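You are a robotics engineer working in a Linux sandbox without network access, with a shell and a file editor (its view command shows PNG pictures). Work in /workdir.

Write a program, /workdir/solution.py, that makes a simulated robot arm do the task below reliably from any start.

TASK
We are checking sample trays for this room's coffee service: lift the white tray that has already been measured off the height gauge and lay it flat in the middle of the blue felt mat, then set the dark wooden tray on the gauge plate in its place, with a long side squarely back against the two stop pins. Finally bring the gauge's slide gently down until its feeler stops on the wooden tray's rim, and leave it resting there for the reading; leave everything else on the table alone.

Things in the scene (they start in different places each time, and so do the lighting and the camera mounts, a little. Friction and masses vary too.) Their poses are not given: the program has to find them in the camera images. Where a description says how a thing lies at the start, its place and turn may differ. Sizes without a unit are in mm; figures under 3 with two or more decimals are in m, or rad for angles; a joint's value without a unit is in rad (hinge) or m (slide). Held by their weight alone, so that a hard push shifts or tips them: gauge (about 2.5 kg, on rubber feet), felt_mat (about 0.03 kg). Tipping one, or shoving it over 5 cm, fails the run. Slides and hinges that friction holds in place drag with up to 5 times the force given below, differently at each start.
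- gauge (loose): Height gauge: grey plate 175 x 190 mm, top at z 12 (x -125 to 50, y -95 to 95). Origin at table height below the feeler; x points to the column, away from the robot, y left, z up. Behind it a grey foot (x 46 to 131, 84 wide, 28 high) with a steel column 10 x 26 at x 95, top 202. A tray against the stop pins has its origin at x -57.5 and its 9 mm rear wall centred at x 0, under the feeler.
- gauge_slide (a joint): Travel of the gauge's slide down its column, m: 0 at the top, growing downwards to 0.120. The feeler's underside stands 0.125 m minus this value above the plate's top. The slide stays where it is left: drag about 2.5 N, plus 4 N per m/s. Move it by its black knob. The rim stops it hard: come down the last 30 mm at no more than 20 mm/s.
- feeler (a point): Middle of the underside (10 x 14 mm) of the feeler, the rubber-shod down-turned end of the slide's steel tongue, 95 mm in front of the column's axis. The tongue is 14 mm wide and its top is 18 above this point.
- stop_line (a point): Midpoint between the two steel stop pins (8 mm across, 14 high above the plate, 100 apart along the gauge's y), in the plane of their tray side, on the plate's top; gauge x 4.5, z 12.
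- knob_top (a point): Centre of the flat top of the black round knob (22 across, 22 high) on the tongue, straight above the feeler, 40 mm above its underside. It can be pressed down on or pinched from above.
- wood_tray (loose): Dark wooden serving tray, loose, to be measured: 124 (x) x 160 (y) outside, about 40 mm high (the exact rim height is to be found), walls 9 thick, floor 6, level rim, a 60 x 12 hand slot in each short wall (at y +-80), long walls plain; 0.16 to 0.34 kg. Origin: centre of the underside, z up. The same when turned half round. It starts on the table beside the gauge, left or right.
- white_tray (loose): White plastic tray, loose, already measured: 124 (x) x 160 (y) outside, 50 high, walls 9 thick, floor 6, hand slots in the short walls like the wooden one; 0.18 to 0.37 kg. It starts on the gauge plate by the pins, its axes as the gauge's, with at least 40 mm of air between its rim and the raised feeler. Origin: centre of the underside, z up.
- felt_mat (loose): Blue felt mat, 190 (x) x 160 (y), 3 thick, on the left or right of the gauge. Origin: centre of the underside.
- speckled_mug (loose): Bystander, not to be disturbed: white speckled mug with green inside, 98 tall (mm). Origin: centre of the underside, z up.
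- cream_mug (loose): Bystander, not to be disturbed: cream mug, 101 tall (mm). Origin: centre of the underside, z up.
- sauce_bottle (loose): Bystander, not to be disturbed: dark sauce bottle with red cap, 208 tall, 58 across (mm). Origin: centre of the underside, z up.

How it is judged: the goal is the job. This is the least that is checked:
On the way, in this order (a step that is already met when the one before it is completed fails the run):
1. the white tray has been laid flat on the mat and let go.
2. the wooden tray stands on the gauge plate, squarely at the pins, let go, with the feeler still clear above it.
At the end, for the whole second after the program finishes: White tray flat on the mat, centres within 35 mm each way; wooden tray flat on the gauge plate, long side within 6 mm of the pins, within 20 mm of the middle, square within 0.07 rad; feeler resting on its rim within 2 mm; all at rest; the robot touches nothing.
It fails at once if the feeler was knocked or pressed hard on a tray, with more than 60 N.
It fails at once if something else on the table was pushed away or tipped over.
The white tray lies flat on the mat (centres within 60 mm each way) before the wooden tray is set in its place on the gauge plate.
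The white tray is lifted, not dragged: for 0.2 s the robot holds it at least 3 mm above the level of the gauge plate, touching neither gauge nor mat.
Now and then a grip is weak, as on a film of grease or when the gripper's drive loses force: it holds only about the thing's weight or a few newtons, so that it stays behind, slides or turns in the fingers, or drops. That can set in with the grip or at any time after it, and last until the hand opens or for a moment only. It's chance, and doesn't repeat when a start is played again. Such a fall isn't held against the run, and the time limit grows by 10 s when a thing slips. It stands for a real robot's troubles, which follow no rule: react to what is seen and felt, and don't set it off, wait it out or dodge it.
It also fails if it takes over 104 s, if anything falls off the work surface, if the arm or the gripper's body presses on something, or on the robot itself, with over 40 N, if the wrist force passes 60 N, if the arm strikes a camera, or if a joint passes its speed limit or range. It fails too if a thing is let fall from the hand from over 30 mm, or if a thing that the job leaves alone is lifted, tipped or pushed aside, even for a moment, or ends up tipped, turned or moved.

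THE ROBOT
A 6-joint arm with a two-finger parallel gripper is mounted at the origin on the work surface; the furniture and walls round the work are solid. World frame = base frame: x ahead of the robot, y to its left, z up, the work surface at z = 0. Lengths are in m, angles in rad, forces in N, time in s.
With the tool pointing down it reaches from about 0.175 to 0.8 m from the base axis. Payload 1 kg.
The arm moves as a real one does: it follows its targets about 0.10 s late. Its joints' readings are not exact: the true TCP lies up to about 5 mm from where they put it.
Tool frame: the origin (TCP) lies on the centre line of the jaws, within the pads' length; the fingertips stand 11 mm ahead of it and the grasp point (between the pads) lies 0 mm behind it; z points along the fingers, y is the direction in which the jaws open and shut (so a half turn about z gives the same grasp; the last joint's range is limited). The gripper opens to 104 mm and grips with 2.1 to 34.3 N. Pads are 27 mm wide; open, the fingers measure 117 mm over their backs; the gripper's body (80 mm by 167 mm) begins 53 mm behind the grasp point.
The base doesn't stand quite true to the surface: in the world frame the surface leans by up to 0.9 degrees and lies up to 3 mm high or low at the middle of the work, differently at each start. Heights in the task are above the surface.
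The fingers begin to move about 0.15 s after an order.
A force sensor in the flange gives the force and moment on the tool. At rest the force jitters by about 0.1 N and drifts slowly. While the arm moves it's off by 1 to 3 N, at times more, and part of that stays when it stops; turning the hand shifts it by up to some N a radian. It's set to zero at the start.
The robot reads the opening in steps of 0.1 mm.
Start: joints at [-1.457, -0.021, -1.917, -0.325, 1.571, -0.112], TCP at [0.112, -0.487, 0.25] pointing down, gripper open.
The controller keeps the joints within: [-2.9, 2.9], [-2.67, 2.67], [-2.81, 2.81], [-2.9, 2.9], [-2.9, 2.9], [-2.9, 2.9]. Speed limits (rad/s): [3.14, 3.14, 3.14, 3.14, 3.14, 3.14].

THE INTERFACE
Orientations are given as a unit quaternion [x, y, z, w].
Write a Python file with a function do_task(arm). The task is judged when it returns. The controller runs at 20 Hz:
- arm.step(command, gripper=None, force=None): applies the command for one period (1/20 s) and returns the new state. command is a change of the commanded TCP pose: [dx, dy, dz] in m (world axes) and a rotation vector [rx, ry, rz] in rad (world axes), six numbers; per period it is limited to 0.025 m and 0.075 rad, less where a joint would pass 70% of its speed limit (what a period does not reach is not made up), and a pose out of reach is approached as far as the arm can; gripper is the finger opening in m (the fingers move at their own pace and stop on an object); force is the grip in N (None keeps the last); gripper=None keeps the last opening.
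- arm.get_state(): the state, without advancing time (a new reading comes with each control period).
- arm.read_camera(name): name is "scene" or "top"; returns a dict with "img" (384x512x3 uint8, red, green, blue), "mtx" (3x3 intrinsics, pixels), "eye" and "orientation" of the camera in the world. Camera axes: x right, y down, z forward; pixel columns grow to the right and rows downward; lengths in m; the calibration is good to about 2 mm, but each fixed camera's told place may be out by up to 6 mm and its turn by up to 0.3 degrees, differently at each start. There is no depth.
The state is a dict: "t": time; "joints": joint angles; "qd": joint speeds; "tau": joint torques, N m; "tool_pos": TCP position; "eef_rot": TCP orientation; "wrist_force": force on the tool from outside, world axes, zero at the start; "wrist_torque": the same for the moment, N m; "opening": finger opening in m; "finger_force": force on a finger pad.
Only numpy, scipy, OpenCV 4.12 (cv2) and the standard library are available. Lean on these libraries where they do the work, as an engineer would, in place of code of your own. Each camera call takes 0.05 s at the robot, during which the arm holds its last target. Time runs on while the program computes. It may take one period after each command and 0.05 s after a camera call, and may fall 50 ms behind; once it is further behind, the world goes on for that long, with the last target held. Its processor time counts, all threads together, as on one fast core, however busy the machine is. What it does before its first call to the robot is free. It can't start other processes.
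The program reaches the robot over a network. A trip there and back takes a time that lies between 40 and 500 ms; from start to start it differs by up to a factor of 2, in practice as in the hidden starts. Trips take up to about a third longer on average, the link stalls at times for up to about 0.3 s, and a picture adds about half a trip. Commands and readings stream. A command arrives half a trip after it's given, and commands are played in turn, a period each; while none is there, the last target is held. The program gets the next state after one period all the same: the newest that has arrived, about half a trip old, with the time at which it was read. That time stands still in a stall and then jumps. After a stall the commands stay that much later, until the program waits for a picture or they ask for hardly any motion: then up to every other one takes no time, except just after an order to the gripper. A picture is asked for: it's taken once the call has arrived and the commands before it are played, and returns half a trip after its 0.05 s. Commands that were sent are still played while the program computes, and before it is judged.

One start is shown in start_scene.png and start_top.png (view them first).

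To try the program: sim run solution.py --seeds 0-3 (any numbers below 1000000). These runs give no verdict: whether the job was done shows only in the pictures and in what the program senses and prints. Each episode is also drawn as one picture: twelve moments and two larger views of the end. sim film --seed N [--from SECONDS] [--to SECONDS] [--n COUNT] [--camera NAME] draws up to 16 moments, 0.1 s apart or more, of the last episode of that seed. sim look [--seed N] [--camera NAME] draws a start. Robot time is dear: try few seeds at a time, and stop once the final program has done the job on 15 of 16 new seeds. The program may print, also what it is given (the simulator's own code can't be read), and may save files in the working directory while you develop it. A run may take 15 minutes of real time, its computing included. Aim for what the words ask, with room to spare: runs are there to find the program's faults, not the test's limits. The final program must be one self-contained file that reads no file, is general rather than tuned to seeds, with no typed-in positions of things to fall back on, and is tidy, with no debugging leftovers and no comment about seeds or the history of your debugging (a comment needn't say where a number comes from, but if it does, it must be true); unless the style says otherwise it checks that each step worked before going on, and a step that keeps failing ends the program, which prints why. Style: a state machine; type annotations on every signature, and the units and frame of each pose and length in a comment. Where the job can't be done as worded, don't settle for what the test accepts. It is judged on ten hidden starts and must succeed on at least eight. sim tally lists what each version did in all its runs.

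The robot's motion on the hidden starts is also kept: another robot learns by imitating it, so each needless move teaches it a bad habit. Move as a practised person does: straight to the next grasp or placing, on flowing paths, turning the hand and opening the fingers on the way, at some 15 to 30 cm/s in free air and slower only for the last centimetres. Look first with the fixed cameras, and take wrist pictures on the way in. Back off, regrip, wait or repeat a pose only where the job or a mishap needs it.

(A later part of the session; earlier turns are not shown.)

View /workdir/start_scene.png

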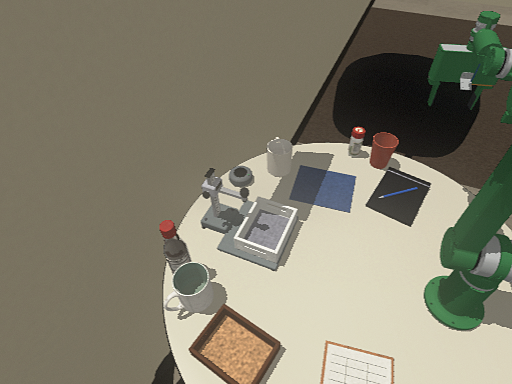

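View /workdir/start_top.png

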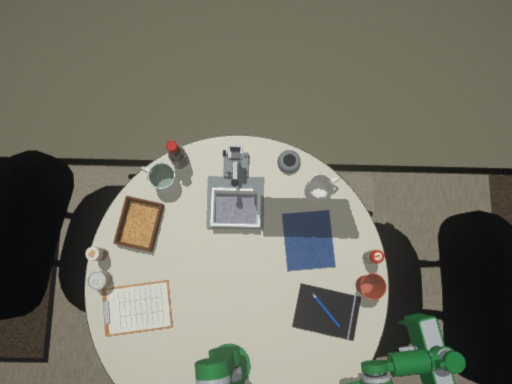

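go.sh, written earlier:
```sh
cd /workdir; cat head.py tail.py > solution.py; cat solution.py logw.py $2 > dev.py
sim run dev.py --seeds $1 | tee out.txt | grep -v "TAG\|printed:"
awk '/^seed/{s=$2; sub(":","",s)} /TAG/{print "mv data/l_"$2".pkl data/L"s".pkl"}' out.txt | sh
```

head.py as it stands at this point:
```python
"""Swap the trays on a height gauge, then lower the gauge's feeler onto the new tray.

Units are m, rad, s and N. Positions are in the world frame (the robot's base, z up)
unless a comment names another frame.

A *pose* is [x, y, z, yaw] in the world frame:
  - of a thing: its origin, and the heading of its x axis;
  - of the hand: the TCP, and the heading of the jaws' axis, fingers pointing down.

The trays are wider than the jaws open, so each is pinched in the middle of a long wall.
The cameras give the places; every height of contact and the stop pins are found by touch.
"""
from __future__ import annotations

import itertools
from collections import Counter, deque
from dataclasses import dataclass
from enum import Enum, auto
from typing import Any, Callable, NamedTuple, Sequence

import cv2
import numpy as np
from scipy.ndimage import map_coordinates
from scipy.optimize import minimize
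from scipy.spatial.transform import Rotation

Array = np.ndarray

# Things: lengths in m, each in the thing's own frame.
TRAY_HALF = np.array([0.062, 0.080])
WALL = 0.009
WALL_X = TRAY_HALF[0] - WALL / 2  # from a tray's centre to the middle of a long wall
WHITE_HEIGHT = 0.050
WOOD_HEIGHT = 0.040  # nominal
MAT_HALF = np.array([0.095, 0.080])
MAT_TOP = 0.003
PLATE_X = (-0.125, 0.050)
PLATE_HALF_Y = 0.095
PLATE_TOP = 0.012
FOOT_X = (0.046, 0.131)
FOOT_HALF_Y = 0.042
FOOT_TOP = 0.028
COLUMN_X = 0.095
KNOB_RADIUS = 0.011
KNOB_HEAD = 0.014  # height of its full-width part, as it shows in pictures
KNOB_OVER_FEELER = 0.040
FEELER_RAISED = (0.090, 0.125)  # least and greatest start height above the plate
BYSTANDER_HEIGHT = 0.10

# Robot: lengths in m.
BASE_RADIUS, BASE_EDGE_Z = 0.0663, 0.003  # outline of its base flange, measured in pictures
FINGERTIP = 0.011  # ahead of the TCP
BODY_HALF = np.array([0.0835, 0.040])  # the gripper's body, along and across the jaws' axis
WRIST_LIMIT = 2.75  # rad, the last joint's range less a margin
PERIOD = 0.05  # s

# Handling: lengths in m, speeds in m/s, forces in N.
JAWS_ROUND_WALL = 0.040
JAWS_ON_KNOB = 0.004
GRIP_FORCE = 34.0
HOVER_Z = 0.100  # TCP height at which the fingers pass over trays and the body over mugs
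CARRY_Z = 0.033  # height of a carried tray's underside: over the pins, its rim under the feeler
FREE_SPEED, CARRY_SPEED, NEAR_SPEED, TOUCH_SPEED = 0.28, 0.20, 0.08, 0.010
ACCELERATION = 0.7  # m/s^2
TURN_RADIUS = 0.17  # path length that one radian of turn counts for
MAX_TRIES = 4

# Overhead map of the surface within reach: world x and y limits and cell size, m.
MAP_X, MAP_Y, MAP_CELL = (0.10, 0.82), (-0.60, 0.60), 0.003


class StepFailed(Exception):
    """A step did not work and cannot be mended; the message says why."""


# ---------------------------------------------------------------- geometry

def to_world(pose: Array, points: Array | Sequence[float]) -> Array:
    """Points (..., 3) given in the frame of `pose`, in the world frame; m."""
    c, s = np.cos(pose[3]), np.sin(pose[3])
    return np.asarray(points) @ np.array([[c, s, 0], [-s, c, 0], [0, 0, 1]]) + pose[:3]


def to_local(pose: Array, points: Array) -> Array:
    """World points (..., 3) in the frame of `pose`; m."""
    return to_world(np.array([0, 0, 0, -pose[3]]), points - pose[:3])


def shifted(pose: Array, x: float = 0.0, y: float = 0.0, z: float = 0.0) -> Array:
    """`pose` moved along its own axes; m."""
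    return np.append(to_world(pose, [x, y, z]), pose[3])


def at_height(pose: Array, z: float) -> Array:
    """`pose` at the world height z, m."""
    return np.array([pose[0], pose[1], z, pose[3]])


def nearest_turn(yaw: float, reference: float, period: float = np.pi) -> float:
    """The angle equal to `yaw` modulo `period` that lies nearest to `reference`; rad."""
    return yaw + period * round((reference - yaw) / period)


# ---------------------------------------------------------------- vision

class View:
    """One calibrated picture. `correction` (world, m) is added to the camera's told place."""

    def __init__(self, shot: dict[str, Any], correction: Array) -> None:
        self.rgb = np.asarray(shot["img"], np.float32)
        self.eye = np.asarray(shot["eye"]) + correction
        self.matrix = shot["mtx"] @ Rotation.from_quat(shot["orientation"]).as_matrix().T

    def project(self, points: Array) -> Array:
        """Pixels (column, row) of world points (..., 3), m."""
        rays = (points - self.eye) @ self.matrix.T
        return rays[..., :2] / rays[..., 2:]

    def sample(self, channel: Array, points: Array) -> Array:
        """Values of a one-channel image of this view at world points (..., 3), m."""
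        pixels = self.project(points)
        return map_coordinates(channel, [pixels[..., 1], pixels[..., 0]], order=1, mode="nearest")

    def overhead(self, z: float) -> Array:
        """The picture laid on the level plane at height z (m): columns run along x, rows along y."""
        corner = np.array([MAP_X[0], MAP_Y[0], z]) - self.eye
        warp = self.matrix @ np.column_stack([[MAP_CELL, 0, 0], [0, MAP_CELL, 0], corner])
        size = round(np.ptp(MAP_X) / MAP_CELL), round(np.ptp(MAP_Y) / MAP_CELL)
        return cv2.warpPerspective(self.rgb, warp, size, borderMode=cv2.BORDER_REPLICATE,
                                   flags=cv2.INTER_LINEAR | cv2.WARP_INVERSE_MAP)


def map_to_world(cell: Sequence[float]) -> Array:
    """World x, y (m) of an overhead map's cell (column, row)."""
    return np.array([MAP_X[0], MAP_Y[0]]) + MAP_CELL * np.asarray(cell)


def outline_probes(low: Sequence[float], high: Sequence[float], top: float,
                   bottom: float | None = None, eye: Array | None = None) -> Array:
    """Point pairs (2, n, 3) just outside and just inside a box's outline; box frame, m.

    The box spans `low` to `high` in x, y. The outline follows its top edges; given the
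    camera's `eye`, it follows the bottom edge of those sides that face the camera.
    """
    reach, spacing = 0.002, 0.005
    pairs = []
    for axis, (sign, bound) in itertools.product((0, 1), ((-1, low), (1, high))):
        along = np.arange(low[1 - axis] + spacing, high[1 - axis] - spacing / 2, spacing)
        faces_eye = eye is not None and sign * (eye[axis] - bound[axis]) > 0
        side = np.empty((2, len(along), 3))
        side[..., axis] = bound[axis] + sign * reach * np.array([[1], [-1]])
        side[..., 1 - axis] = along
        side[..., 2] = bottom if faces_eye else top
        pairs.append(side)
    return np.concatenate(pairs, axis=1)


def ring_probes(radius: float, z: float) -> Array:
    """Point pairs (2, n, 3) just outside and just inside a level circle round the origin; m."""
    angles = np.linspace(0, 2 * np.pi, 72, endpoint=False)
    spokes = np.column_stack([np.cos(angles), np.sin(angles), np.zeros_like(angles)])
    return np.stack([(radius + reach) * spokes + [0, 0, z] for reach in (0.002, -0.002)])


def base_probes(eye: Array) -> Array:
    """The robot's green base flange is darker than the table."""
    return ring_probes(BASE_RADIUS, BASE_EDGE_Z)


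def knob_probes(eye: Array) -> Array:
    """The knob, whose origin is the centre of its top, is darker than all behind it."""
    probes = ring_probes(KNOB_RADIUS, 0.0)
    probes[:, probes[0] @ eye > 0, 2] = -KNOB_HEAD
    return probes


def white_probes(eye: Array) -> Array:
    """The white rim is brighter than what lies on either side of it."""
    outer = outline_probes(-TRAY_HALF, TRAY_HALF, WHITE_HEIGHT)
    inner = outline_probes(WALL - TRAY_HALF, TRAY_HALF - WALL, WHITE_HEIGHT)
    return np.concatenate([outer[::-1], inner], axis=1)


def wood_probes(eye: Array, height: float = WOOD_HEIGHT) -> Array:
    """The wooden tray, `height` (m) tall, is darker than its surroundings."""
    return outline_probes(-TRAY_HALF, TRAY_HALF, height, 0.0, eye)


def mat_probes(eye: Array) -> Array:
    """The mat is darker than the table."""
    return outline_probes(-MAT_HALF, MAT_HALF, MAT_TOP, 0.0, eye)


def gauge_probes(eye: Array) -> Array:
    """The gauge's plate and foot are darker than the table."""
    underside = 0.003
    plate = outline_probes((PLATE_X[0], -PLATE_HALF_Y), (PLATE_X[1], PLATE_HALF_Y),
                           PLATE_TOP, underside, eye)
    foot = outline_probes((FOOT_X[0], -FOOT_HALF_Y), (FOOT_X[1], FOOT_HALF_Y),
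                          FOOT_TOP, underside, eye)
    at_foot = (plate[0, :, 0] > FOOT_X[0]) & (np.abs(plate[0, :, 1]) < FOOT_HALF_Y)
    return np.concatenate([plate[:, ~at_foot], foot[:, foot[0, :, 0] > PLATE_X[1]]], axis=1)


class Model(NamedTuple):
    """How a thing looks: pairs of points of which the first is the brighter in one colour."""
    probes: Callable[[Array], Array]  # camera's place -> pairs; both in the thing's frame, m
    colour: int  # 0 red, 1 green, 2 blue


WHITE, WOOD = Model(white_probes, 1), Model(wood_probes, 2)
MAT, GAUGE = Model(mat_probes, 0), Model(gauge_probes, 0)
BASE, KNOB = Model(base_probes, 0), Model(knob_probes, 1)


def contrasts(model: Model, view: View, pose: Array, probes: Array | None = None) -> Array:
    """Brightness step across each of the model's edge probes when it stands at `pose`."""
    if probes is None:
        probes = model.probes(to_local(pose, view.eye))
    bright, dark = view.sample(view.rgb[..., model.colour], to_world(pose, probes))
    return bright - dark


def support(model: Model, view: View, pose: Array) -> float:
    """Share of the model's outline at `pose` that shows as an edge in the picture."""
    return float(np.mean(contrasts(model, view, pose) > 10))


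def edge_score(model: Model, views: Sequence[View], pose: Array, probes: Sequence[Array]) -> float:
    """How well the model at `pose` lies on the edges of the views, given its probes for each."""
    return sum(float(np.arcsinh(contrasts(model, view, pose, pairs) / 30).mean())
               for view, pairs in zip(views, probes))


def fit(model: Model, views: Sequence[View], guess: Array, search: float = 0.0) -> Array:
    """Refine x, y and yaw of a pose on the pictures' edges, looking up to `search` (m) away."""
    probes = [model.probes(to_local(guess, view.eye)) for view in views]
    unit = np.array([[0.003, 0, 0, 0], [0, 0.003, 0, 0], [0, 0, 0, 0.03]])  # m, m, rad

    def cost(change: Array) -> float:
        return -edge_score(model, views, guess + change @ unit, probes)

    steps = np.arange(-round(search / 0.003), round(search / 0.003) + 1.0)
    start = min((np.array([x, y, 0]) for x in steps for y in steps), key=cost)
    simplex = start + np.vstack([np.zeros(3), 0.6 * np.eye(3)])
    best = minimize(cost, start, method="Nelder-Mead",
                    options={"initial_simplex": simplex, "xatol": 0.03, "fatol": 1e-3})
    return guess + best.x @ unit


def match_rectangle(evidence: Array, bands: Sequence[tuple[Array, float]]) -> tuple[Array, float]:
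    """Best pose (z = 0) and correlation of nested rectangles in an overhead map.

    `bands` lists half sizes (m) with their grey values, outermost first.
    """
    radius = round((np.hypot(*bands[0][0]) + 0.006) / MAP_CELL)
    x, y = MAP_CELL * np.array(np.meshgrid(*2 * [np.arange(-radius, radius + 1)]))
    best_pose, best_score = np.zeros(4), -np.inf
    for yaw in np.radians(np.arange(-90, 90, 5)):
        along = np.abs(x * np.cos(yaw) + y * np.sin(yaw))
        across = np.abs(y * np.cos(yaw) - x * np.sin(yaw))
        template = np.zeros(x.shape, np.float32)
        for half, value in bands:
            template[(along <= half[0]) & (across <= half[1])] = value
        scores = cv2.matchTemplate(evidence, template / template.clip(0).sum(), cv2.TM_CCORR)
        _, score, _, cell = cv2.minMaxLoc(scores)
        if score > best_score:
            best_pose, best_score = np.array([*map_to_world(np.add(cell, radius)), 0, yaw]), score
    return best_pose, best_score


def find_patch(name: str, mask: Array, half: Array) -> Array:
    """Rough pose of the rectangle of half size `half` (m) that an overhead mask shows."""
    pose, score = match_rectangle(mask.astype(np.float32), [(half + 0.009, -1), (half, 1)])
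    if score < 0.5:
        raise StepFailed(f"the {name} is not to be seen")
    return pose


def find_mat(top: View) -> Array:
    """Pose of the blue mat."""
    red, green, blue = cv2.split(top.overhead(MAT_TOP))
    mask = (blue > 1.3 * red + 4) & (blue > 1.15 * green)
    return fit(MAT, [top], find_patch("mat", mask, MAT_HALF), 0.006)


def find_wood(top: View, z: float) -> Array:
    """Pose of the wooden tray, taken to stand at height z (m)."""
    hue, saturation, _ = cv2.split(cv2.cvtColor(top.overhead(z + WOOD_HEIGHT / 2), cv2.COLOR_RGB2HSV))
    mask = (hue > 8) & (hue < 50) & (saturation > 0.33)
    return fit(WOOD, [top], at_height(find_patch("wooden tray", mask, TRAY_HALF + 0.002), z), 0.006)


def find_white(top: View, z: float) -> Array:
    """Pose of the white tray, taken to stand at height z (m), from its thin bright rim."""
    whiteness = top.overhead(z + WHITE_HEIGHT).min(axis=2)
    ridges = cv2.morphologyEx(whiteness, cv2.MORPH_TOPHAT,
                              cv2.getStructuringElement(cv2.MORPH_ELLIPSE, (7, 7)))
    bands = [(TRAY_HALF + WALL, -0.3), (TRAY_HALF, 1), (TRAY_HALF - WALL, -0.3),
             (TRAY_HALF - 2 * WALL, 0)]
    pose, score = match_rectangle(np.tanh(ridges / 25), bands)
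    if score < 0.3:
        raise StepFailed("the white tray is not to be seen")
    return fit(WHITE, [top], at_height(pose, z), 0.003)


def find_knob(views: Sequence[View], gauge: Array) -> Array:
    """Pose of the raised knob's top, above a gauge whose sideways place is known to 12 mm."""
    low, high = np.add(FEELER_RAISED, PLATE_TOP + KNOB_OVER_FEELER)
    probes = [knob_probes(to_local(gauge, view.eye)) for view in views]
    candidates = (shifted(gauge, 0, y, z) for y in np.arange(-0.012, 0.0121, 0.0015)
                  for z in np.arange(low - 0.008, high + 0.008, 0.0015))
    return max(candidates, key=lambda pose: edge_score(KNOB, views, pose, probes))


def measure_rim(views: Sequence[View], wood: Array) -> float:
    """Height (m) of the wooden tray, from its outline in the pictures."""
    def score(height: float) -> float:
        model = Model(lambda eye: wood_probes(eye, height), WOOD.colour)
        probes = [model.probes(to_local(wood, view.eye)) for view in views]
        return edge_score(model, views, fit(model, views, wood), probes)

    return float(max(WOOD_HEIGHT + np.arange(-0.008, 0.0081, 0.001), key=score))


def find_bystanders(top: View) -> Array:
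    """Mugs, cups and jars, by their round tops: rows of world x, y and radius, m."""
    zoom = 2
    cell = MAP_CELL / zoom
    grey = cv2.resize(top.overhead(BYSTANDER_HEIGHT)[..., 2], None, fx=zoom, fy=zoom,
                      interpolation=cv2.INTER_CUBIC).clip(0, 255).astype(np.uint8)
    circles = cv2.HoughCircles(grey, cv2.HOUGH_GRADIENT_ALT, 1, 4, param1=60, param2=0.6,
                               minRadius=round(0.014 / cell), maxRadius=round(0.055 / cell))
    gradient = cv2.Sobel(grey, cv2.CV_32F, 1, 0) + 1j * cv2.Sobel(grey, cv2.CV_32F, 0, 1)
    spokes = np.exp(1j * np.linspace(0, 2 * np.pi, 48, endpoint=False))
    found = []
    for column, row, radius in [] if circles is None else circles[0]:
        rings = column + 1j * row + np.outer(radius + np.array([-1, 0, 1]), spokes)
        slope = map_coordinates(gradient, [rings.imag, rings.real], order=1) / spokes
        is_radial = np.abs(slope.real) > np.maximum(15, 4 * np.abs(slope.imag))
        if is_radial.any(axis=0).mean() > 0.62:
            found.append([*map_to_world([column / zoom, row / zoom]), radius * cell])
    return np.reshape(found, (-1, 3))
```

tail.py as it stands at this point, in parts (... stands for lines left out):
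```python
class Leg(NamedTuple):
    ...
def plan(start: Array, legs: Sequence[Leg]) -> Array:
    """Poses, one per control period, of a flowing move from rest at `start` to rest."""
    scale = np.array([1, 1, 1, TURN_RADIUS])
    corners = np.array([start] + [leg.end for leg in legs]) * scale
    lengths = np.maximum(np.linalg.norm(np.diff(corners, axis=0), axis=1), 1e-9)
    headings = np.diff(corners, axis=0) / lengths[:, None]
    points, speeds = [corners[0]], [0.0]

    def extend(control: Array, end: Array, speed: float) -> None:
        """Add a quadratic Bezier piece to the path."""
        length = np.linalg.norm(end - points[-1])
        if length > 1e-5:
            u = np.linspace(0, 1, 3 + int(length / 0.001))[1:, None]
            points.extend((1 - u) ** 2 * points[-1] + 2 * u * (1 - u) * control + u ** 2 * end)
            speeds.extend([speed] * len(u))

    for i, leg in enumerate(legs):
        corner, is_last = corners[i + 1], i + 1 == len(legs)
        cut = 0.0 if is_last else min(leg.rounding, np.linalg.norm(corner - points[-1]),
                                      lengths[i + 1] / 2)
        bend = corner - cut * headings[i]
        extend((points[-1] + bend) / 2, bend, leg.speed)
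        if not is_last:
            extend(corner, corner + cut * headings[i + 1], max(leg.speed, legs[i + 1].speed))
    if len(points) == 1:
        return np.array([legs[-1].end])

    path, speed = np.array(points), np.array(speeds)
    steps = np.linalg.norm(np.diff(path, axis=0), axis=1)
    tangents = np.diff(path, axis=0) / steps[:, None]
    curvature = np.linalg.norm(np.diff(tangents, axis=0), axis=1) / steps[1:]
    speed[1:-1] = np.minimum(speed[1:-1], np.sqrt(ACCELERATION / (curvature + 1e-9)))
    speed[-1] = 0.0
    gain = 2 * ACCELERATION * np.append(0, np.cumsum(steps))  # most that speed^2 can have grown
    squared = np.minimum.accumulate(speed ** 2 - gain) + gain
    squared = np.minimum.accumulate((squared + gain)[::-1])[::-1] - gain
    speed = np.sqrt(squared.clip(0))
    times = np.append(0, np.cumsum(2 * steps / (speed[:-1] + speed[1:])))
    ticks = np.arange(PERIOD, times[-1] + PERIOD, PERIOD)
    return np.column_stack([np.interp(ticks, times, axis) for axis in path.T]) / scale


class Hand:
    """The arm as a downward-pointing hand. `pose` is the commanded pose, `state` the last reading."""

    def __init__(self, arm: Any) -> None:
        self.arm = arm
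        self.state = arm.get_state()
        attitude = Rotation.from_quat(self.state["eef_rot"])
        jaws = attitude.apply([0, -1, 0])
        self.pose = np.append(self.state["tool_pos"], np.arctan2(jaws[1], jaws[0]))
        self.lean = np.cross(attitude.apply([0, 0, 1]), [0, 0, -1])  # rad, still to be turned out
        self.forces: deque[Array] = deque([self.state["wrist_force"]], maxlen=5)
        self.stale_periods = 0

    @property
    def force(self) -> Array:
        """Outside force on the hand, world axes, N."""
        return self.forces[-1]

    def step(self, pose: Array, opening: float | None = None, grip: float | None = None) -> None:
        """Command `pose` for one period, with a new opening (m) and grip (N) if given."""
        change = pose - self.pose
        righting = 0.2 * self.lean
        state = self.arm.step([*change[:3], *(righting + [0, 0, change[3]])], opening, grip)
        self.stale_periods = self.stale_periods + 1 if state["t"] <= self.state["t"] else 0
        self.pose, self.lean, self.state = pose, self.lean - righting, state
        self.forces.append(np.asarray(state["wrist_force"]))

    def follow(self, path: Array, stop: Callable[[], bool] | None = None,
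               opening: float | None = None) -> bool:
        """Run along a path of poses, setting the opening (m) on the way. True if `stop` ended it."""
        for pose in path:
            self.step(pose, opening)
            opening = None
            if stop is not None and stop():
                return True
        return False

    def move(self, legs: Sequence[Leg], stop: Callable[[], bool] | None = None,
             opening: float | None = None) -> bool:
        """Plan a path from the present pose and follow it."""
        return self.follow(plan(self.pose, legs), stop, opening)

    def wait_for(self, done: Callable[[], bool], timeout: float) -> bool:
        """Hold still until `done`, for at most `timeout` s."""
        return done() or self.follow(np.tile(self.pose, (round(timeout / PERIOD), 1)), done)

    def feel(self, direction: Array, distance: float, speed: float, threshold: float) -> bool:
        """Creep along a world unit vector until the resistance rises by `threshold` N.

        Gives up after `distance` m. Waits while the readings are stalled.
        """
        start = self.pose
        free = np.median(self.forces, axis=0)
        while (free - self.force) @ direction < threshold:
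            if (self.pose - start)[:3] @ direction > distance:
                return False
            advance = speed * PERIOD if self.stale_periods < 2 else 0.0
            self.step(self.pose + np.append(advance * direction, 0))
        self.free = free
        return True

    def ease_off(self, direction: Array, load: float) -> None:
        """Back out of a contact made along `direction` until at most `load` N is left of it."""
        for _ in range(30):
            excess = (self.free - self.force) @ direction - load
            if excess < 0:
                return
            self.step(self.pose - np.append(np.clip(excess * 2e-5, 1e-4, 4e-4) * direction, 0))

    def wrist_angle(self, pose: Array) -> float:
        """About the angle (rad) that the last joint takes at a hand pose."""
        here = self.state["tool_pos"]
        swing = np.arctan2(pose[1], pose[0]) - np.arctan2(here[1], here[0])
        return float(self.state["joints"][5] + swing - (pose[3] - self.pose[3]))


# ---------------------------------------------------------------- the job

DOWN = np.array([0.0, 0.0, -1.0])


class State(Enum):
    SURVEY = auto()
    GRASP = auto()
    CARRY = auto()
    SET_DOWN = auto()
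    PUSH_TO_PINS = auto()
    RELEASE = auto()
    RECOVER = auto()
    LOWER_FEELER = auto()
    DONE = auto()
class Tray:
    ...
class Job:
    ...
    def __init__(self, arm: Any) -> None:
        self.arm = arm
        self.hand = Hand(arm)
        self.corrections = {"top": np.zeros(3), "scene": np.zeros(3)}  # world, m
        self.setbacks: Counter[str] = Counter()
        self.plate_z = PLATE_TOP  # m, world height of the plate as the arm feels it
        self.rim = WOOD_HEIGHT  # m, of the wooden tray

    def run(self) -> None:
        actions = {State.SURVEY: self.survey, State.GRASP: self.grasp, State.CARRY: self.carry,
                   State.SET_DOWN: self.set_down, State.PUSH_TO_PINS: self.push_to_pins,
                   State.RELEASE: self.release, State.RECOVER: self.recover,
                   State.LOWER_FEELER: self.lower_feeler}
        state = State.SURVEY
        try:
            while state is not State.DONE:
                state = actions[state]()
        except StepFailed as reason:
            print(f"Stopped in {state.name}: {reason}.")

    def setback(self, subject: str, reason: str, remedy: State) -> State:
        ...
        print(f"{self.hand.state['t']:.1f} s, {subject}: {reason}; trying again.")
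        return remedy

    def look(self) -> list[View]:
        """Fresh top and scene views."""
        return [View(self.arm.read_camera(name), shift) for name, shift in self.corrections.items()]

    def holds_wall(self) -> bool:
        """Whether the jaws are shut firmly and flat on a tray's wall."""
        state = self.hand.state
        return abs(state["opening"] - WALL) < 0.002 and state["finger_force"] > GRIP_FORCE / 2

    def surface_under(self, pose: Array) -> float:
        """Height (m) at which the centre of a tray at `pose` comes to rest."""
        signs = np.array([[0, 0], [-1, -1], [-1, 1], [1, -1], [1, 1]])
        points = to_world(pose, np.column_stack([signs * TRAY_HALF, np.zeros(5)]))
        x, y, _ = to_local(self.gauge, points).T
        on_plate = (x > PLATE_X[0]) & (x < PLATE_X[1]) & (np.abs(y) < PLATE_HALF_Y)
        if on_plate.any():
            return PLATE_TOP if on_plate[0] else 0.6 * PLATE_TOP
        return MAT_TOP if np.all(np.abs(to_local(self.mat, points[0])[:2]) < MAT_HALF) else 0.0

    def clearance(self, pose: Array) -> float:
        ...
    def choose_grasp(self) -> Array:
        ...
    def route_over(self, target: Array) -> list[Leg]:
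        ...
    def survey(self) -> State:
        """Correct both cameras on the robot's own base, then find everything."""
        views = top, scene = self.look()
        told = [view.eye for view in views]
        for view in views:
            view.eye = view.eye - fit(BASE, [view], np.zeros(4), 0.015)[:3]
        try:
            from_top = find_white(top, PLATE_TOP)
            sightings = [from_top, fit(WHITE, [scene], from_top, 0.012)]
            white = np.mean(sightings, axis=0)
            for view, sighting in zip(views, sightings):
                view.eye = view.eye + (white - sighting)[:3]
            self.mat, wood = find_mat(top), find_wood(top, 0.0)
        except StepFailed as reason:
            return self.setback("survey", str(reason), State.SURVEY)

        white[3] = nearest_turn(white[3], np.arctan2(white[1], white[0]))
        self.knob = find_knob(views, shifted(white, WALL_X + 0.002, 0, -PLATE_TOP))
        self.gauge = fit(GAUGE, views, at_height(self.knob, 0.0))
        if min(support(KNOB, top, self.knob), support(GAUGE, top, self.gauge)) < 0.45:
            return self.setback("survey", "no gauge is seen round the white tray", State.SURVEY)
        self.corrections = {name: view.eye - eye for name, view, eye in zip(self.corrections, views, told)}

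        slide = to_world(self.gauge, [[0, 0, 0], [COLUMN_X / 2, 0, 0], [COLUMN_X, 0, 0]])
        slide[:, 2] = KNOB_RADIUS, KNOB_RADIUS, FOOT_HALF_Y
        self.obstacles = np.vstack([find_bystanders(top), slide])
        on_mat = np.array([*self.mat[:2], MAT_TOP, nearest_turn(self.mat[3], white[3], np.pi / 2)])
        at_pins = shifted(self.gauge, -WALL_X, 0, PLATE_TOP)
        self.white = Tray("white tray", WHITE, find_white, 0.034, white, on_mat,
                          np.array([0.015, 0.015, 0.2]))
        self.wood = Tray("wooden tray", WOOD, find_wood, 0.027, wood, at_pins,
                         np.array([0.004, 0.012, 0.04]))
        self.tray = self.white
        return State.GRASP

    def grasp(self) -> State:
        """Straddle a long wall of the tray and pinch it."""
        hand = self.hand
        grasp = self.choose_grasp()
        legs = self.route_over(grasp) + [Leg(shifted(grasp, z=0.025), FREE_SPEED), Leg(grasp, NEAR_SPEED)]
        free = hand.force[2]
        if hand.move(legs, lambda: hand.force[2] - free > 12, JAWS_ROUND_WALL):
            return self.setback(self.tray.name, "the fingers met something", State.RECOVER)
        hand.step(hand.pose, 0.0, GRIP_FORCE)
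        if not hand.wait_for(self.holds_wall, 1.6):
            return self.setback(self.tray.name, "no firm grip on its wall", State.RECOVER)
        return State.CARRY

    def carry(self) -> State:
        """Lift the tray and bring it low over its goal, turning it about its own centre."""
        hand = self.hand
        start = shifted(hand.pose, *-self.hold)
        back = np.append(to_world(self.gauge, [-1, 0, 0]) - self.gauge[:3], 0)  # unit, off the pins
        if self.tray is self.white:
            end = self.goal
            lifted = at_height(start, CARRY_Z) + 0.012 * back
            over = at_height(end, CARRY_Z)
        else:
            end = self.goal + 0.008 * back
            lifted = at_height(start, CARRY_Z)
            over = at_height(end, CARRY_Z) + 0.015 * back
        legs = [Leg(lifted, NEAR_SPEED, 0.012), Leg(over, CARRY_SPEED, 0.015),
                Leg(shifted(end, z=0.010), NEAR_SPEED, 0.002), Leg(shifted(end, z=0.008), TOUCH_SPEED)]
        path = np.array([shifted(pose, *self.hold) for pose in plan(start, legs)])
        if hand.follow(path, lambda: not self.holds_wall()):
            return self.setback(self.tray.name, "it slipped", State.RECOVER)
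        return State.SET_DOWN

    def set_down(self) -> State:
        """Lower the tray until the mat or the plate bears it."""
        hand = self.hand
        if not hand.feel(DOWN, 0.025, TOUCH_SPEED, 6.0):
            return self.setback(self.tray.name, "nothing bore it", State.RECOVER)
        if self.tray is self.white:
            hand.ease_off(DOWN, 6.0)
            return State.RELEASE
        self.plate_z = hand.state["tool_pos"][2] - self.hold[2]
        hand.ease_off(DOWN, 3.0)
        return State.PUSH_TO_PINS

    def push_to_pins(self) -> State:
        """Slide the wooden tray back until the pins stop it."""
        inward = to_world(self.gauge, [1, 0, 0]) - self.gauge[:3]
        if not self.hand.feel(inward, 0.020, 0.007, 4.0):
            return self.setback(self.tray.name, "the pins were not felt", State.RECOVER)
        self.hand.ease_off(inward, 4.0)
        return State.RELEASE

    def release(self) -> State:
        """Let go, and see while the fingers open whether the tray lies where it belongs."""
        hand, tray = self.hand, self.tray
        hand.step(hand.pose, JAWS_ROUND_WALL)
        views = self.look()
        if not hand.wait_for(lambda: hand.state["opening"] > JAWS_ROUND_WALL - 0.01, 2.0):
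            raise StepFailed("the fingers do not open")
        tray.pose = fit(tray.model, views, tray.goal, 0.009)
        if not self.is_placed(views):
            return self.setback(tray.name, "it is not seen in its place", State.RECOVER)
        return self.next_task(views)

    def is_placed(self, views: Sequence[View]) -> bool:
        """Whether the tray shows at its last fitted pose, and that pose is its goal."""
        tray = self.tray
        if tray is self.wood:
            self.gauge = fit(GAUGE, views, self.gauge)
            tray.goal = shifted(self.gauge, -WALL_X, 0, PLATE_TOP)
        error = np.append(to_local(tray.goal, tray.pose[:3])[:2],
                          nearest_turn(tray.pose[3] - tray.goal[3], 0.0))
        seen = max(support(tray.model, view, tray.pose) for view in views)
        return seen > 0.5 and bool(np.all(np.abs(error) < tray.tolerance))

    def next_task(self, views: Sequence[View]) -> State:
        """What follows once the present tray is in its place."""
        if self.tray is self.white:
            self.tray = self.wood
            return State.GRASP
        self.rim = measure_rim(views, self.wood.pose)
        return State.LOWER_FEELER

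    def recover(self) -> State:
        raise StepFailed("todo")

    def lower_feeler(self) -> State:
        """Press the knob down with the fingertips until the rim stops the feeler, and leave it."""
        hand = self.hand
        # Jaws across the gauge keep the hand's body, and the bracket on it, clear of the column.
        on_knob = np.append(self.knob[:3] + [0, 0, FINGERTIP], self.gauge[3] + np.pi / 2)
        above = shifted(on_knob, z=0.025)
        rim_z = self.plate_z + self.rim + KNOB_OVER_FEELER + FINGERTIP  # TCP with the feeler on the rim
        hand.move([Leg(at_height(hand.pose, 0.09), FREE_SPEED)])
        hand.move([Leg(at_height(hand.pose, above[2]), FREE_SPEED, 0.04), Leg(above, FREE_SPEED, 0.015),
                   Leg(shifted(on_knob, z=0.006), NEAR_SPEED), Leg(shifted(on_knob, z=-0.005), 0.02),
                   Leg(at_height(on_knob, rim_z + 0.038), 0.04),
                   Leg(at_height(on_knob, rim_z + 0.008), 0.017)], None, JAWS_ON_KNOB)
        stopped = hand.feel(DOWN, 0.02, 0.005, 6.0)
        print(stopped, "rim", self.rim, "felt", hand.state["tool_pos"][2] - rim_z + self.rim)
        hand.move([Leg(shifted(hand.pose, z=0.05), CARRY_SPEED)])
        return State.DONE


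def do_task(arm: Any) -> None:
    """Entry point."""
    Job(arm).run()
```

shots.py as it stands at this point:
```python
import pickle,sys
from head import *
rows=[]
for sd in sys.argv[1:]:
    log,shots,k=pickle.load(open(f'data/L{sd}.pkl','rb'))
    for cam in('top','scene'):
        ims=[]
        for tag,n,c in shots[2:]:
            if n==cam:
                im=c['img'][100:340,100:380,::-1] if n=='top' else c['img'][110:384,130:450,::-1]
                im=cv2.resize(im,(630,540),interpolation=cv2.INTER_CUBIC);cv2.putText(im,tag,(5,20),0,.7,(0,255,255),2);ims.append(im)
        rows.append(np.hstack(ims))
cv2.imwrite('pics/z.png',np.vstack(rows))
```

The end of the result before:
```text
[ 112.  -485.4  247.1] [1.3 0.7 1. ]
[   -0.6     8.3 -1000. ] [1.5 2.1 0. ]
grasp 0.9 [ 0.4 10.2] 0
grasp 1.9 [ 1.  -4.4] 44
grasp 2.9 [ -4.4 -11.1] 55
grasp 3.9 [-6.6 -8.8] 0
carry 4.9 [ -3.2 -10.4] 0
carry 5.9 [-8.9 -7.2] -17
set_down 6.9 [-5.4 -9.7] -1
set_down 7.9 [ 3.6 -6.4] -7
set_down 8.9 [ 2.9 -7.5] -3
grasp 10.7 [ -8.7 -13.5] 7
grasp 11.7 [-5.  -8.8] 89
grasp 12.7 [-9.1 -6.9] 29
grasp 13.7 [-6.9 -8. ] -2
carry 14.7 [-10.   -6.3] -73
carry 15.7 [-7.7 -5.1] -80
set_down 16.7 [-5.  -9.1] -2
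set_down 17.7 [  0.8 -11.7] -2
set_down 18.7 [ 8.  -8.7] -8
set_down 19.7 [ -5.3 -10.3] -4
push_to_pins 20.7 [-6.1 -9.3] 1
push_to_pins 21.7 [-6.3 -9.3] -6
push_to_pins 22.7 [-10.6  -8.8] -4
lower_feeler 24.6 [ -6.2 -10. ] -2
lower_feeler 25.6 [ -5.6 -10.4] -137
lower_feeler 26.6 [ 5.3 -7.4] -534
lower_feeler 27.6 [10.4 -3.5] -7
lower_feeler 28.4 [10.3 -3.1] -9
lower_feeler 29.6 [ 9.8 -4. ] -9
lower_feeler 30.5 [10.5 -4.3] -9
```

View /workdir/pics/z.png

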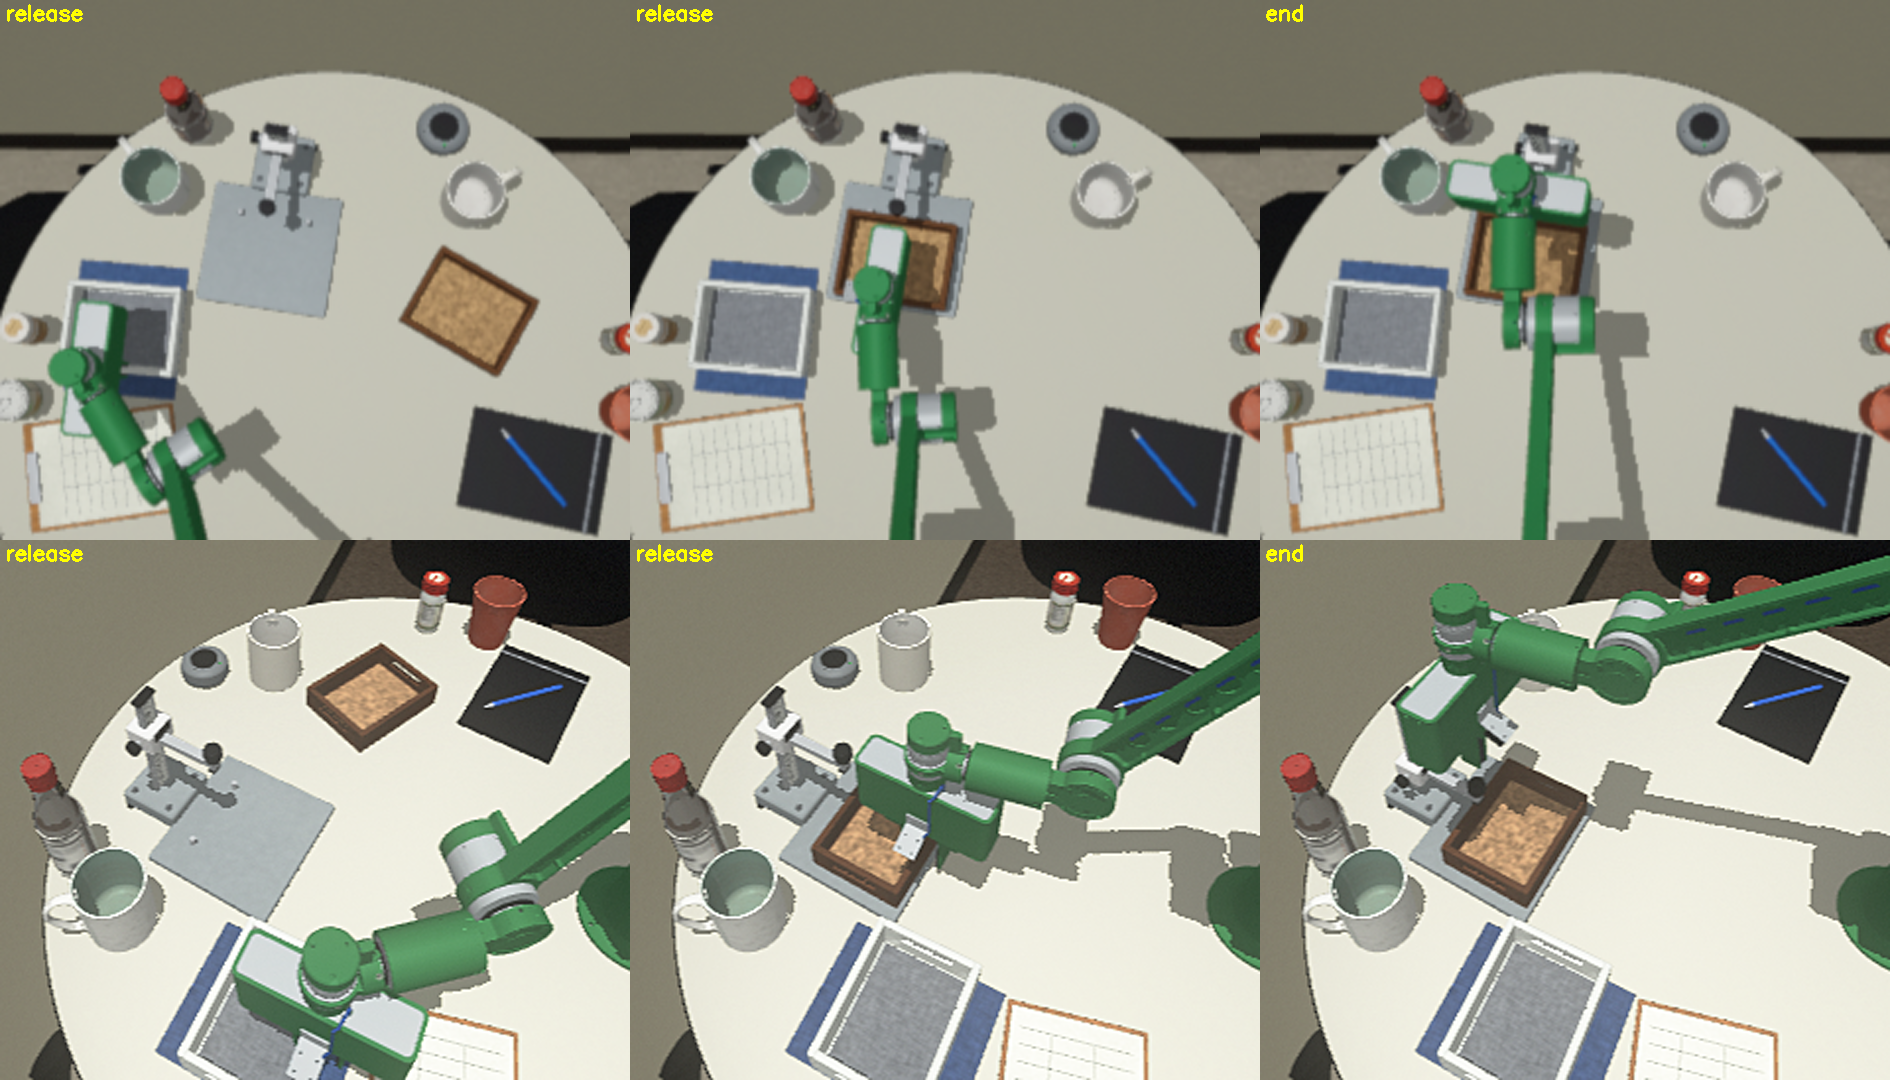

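```bash
cd /workdir; python - <<'E'
h=open('head.py').read()
a=h.index('# Handling:');b=h.index('MAX_TRIES')
h=h[:a]+'''# Handling: lengths in m, speeds in m/s, forces in N.
JAWS_ROUND_WALL = 0.040
JAWS_ON_KNOB = 0.004
GRIP_FORCE = 34.0
HOVER_Z = 0.100  # TCP height at which the fingers pass over trays and the body over mugs
# Height of a lifted tray's underside: over the pins, its rim still under the feeler, and so
# high that the fingers come off a tray that stays behind instead of dragging it along.
CARRY_Z = 0.040
PIN_GAP = 0.008  # the wooden tray is set down this far short of the pins
FREE_SPEED, CARRY_SPEED, NEAR_SPEED = 0.28, 0.20, 0.08
CREEP_SPEED = 0.018  # the most within reach of a contact
ACCELERATION = 0.7  # m/s^2
TURN_RADIUS = 0.20  # path length that one radian of turn counts for
TOUCH_FORCE, BUMP_FORCE = 3.0, 12.0
'''+h[b:]
h=h.replace("PERIOD = 0.05","START_TCP = (0.112, -0.487, 0.250)  # the controller's first target; the reading sags below it\nPERIOD = 0.05")
open('head.py','w').write(h)

s=open('tail.py').read()
def sub(a,b,new):
    global s
    i=s.index(a);j=s.index(b,i);s=s[:i]+new+s[j:]
sub('def plan(','    scale =','''def plan(start: Array, legs: Sequence[Leg], end_speed: float = 0.0) -> Array:
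    """Poses, one per control period, of a flowing move from rest to `end_speed` (m/s)."""
''')
s=s.replace("speed[-1] = 0.0","speed[-1] = end_speed")
sub('        attitude = Rot','        self.forces:','''        jaws = Rotation.from_quat(self.state["eef_rot"]).apply([0, -1, 0])
        self.pose = np.append(START_TCP, np.arctan2(jaws[1], jaws[0]))
        self.droop = np.zeros(3)  # commanded less read position when at rest; world, m
''')
sub('        righting =','        self.forces.append','''        state = self.arm.step([*change[:3], 0.0, 0.0, change[3]], opening, grip)
        self.stale_periods = self.stale_periods + 1 if state["t"] <= self.state["t"] else 0
        self.pose, self.state = pose, state
''')
s=s.replace('''    def step(self, pose''','''    @property
    def position(self) -> Array:
        """Where the TCP had got to at the last reading, on the scale of `pose`; world, m."""
        return self.state["tool_pos"] + self.droop

    def step(self, pose''')
sub('    def feel(','    def wrist_angle','''    def feel(self, direction: Array, distance: float, touch_speed: float) -> Array | None:
        """Creep along a world unit vector to a contact expected `distance` (m) ahead.

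        Slows to `touch_speed` (m/s) on the way and waits while the readings are stalled.
        Returns the pose of contact, which the commands have overrun, or None if there is none.
        """
        doubt, overrun, slowing = 0.004, 0.014, 1.2  # m, m, 1/s
        forces = list(self.forces)
        while (np.median(forces, axis=0) - self.force) @ direction < TOUCH_FORCE:
            if distance < -overrun:
                return None
            speed = min(CREEP_SPEED, touch_speed + slowing * max(0.0, distance - doubt))
            advance = speed * PERIOD if self.stale_periods < 2 else 0.0
            distance -= advance
            self.step(self.pose + np.append(advance * direction, 0))
            forces.append(self.force)
        lead = max(0.0, (self.pose[:3] - self.position) @ direction)
        return self.pose - np.append(lead * direction, 0)

''')
s=s.replace('''        self.plate_z = PLATE_TOP  # m, world height of the plate as the arm feels it
''','')
s=s.replace("find_white, 0.034","find_white, 0.039").replace("find_wood, 0.027","find_wood, 0.028")
s=s.replace("free > 12,","free > BUMP_FORCE,")
s=s.replace('''State.RECOVER)
        return State.CARRY''','''State.RECOVER)
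        hand.droop = hand.pose[:3] - hand.state["tool_pos"]
        return State.CARRY''')
s=s.replace("    LOWER_FEELER = auto()","    REACH_KNOB = auto()\n    LOWER_FEELER = auto()")
s=s.replace("State.LOWER_FEELER: self","State.REACH_KNOB: self.reach_knob, State.LOWER_FEELER: self")
s=s.replace("        return State.LOWER_FEELER","        return State.REACH_KNOB")
s=s.replace('''    def holds_wall(''','''    def inward(self) -> Array:
        """World unit vector along the gauge's x axis, towards the pins."""
        return to_world(self.gauge, [1, 0, 0]) - self.gauge[:3]

    def holds_wall(''')
sub('    def carry(','    def release(','''    def carry(self) -> State:
        """Lift the tray and bring it low over its goal, turning it about its own centre."""
        hand = self.hand
        start = shifted(hand.pose, *-self.hold)
        if self.tray is self.white:
            end = self.goal
            over = at_height(end, CARRY_Z)
        else:
            outward = np.append(-self.inward(), 0)
            end = self.goal + PIN_GAP * outward
            over = at_height(end, CARRY_Z) + 0.025 * outward
        legs = [Leg(at_height(start, CARRY_Z), NEAR_SPEED, 0.008), Leg(over, CARRY_SPEED, 0.015),
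                Leg(shifted(end, z=0.015), NEAR_SPEED)]
        path = np.array([shifted(pose, *self.hold) for pose in plan(start, legs, CREEP_SPEED)])

        def bumped() -> bool:
            return bool(np.linalg.norm(hand.force - hand.forces[0]) > BUMP_FORCE)

        if hand.follow(path, lambda: bumped() or not self.holds_wall()):
            return self.setback(self.tray.name, "it bumped" if bumped() else "it slipped", State.RECOVER)
        return State.SET_DOWN

    def set_down(self) -> State:
        """Lower the tray until the mat or the plate bears it."""
        hand = self.hand
        contact = hand.feel(DOWN, hand.pose[2] - self.hold[2] - self.goal[2], 0.006)
        if contact is None:
            return self.setback(self.tray.name, "nothing was felt to bear it", State.RECOVER)
        hand.step(contact)
        return State.RELEASE if self.tray is self.white else State.PUSH_TO_PINS

    def push_to_pins(self) -> State:
        """Slide the wooden tray back, with its weight just taken, until the pins stop it."""
        hand = self.hand
        relief = 0.001  # m
        hand.follow(np.tile(shifted(hand.pose, z=relief), (8, 1)))  # lets the set-down's load die away
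        contact = hand.feel(self.inward(), PIN_GAP, 0.005)
        if contact is None:
            return self.setback(self.tray.name, "the pins were not felt", State.RECOVER)
        hand.step(shifted(contact, z=-relief))
        return State.RELEASE

''')
s=s.replace("return seen > 0.5 and bool(np.all(np.abs(error) < tray.tolerance))","""is_flat = self.surface_under(tray.pose) == tray.goal[2]
        return bool(seen > 0.5 and is_flat and np.all(np.abs(error) < tray.tolerance))""")
sub('    def recover(','def do_task','''    def recover(self) -> State:
        """Put down what is still held, draw back out of the cameras' way and find the tray again."""
        hand, tray = self.hand, self.tray
        last = shifted(hand.pose, *-self.hold)
        height = last[2] - self.surface_under(last)

        def is_empty() -> bool:
            return hand.state["opening"] < WALL / 2

        hand.wait_for(lambda: np.linalg.norm(hand.pose[:3] - hand.position) < 0.003, 0.5)
        if height > 0 and not is_empty():
            contact = hand.feel(DOWN, height, 0.010)
            if contact is not None:
                hand.step(contact)
        if not is_empty():
            hand.step(hand.pose, JAWS_ROUND_WALL)
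            hand.wait_for(self.is_open, 1.0)
        reach = np.linalg.norm(last[:2])
        lookout = np.array([*last[:2] * max(0.27, reach - 0.20) / reach, HOVER_Z + 0.01, hand.pose[3]])
        hand.move([Leg(at_height(hand.pose, lookout[2]), FREE_SPEED, 0.025), Leg(lookout, FREE_SPEED)])

        views = self.look()
        sighting = tray.find(views[0], self.surface_under(last))
        tray.pose = fit(tray.model, views, at_height(sighting, self.surface_under(sighting)), 0.003)
        return self.next_task(views) if self.is_placed(views) else State.GRASP

    def knob_pose(self, feeler_height: float) -> Array:
        """Hand pose with the fingertips on the knob, for a feeler height (m) above the plate.

        The jaws lie across the gauge, so that the body and its bracket stay clear of the column.
        """
        z = PLATE_TOP + feeler_height + KNOB_OVER_FEELER + FINGERTIP
        return np.array([*self.gauge[:2], z, self.gauge[3] + np.pi / 2])

    def reach_knob(self) -> State:
        """Go over to the knob, closing the fingers, and press the slide most of the way down."""
        hand = self.hand
        raised = self.knob[2] - PLATE_TOP - KNOB_OVER_FEELER
        above = self.knob_pose(raised + 0.025)
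        path = plan(hand.pose, [Leg(at_height(hand.pose, above[2]), FREE_SPEED, 0.04),
                                Leg(above, FREE_SPEED, 0.015),
                                Leg(self.knob_pose(raised + 0.008), NEAR_SPEED),
                                Leg(self.knob_pose(self.rim + 0.040), 0.03),
                                Leg(self.knob_pose(self.rim + 0.022), CREEP_SPEED)], CREEP_SPEED)
        clear_of_tray = int(np.argmax(path[:, 2] > HOVER_Z))
        free = hand.force[2]
        hand.follow(path[:clear_of_tray])
        if hand.follow(path[clear_of_tray:], lambda: hand.force[2] - free > 2 * BUMP_FORCE, JAWS_ON_KNOB):
            hand.move([Leg(shifted(hand.pose, z=0.03), CARRY_SPEED)])
            raise StepFailed("the slide is blocked well above the rim")
        return State.LOWER_FEELER

    def lower_feeler(self) -> State:
        """Press on gently until the rim stops the feeler, then lift the hand off."""
        hand = self.hand
        on_rim = self.knob_pose(self.rim)
        drag = np.median(hand.forces, axis=0)[2]
        contact = hand.feel(DOWN, hand.pose[2] - on_rim[2], 0.004)
        peak = hand.force[2]
        for pose in plan(hand.pose, [Leg(shifted(hand.pose, z=0.04), CARRY_SPEED)]):
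            hand.step(pose)
            peak = max(peak, hand.force[2])
        hand.wait_for(lambda: np.linalg.norm(hand.pose[:3] - hand.position) < 0.003, 1.0)
        if contact is None:
            raise StepFailed("the feeler did not meet the rim")
        print("rim",self.rim,"felt-exp",(contact-on_rim)[2].round(4),"drag",drag.round(1),"peak",peak.round(1))
        return State.DONE


''')
s=s.replace('''lambda: hand.state["opening"] > JAWS_ROUND_WALL - 0.01, 2.0''','self.is_open, 2.0')
s=s.replace('''    def surface_under(''','''    def is_open(self) -> bool:
        """Whether the jaws have let go of the wall."""
        return self.hand.state["opening"] > JAWS_ROUND_WALL - 0.01

    def surface_under(''')
open('tail.py','w').write(s)
E
cat > st.py <<'E'
import pickle,sys,numpy as np
np.set_printoptions(precision=1,suppress=True,linewidth=200)
for sd in sys.argv[1:]:
    log,sh,k=pickle.load(open(f'data/L{sd}.pkl','rb'))
    T=np.array([l[0] for l in log]);F=np.array([l[3]['wrist_force'] for l in log]);P=np.array([l[3]['tool_pos'] for l in log])*1e3;C=np.array([l[2] for l in log])*1e3
    i=np.argmax(T=='carry');r=np.where(T=='reach_knob')[0]
    if not len(r): continue
    top=r[np.argmax(P[r,2])];f0=np.median(F[r[0]:top,2]);j=[x for x in range(top,r[-1]) if (F[x:x+3,2]-f0>1.7).all()]
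    kz=P[j[0],2] if j else np.nan
    rz=P[T=='lower_feeler',2].min()
    print(sd,'start',P[0]-[112,-487,250],'droop1',C[i,:3]-P[i],'knob felt-vis %.1f rimz %.1f rimvis %.0f travelrim %.1f'%(kz-11-k['knob'][2]*1e3,rz-63,k.get('rim',0)*1e3,k['knob'][2]*1e3-52-(kz-rz)),{t[:5]:round(float(np.linalg.norm(F[T==t]-np.median(F[T==t],0),axis=1).max())) for t in dict.fromkeys(T.tolist())})
E
sh go.sh 1-4; python st.py 1 2 3 4
```

```text
seed 1: ran (41.15 s, 0.22 s of it while the program computed)
  peaks (forces smoothed over 0.04 s; joint_speed as a share of its limit): {'wrist_N': 28.03, 'joint_speed': 0.4}
     placed? white tray True [1.1 0.6 0. ] yaw 0.007 [0.72, 0.67] gauge moved [0. 0. 0. 0.]
    14.0 s, wooden tray: it slipped; trying again.
     placed? wooden tray False [ 13.1 358.1 -12. ] yaw 0.709 [1.0, 0.79] gauge moved [ 1.   0.1  0.  -4.1]
     placed? wooden tray True [ 0.2 -0.6  0. ] yaw -0.000 [0.85, 0.7] gauge moved [ 0.2 -0.   0.  -0.3]
    rim 0.037 felt-exp 0.0041 drag 9.6 peak 20.3
    survey@0.0 grasp@0.0 carry@4.5 set_down@6.6 release@8.6 grasp@9.7 carry@13.8 recover@14.0 grasp@18.6 carry@21.8 set_down@24.8 push_to_pins@26.8 release@29.6 reach_knob@30.7 lower_feeler@35.5
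seed 2: ran (33.38 s, 0.22 s of it while the program computed)
  peaks (forces smoothed over 0.04 s; joint_speed as a share of its limit): {'wrist_N': 23.82, 'joint_speed': 0.44}
     placed? white tray True [-2.3 -1.5  0. ] yaw -0.003 [0.64, 0.53] gauge moved [0. 0. 0. 0.]
     placed? wooden tray True [0.6 2.6 0. ] yaw -0.007 [0.85, 0.87] gauge moved [-0.1  0.   0.  -3. ]
    rim 0.042 felt-exp -0.0011 drag 5.4 peak 18.5
    survey@0.0 grasp@0.0 carry@4.5 set_down@6.7 release@8.5 grasp@9.5 carry@13.5 set_down@16.8 push_to_pins@18.4 release@21.4 reach_knob@22.3 lower_feeler@26.7
seed 3: ran (31.29 s, 0.21 s of it while the program computed)
  peaks (forces smoothed over 0.04 s; joint_speed as a share of its limit): {'wrist_N': 24.0, 'joint_speed': 0.42}
     placed? white tray True [-2.2 -0.1  0. ] yaw 0.010 [0.78, 0.61] gauge moved [0. 0. 0. 0.]
     placed? wooden tray True [-0.5  0.1  0. ] yaw -0.001 [0.85, 0.79] gauge moved [ 0.4 -0.   0.   1.4]
    rim 0.034 felt-exp 0.0042 drag 9.8 peak 18.9
    survey@0.0 grasp@0.0 carry@4.6 set_down@6.4 release@8.3 grasp@9.2 carry@13.1 set_down@16.1 push_to_pins@17.8 release@20.4 reach_knob@21.2 lower_feeler@25.9
seed 4: ran (32.27 s, 0.21 s of it while the program computed)
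  peaks (forces smoothed over 0.04 s; joint_speed as a share of its limit): {'wrist_N': 27.59, 'joint_speed': 0.42}
     placed? white tray True [ 3.4 -0.3  0. ] yaw 0.003 [0.74, 0.67] gauge moved [0. 0. 0. 0.]
     placed? wooden tray True [1.2 2.1 0. ] yaw 0.003 [0.84, 0.81] gauge moved [-0.3 -0.1  0.   1.3]
    rim 0.042 felt-exp 0.0019 drag 10.8 peak 20.2
    survey@0.0 grasp@0.0 carry@4.8 set_down@6.8 release@9.0 grasp@10.0 carry@13.8 set_down@16.4 push_to_pins@18.5 release@20.9 reach_knob@21.8 lower_feeler@26.0
seed 1 drawn, picture: /workdir/pics/film_29_1.png
seed 2 drawn, picture: /workdir/pics/film_29_2.png
seed 3 drawn, picture: /workdir/pics/film_29_3.png
seed 4 drawn, picture: /workdir/pics/film_29_4.png
4 run
1 start [-1.6  0.4 -1.3] droop1 [-0.2  0.6 -0. ] knob felt-vis 1.9 rimz 40.8 rimvis 37 travelrim 38.9 {'grasp': 8, 'carry': 7, 'set_d': 5, 'relea': 4, 'recov': 14, 'push_': 11, 'reach': 12, 'lower': 15}
2 start [ 1.   2.1 -3.2] droop1 [-0.   0.1  0.1] knob felt-vis 2.1 rimz 40.5 rimvis 42 travelrim 38.4 {'grasp': 6, 'carry': 5, 'set_d': 6, 'relea': 6, 'push_': 8, 'reach': 7, 'lower': 17}
3 start [ 1.1  2.1 -3.2] droop1 [-0.3  0.8 -0.1] knob felt-vis -0.7 rimz 38.1 rimvis 34 travelrim 38.8 {'grasp': 4, 'carry': 5, 'set_d': 4, 'relea': 4, 'push_': 8, 'reach': 14, 'lower': 13}
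4 start [-1.7  1.5 -3.9] droop1 [0.1 0.3 0.4] knob felt-vis 2.2 rimz 43.4 rimvis 42 travelrim 41.2 {'grasp': 7, 'carry': 5, 'set_d': 5, 'relea': 6, 'push_': 12, 'reach': 13, 'lower': 16}
```

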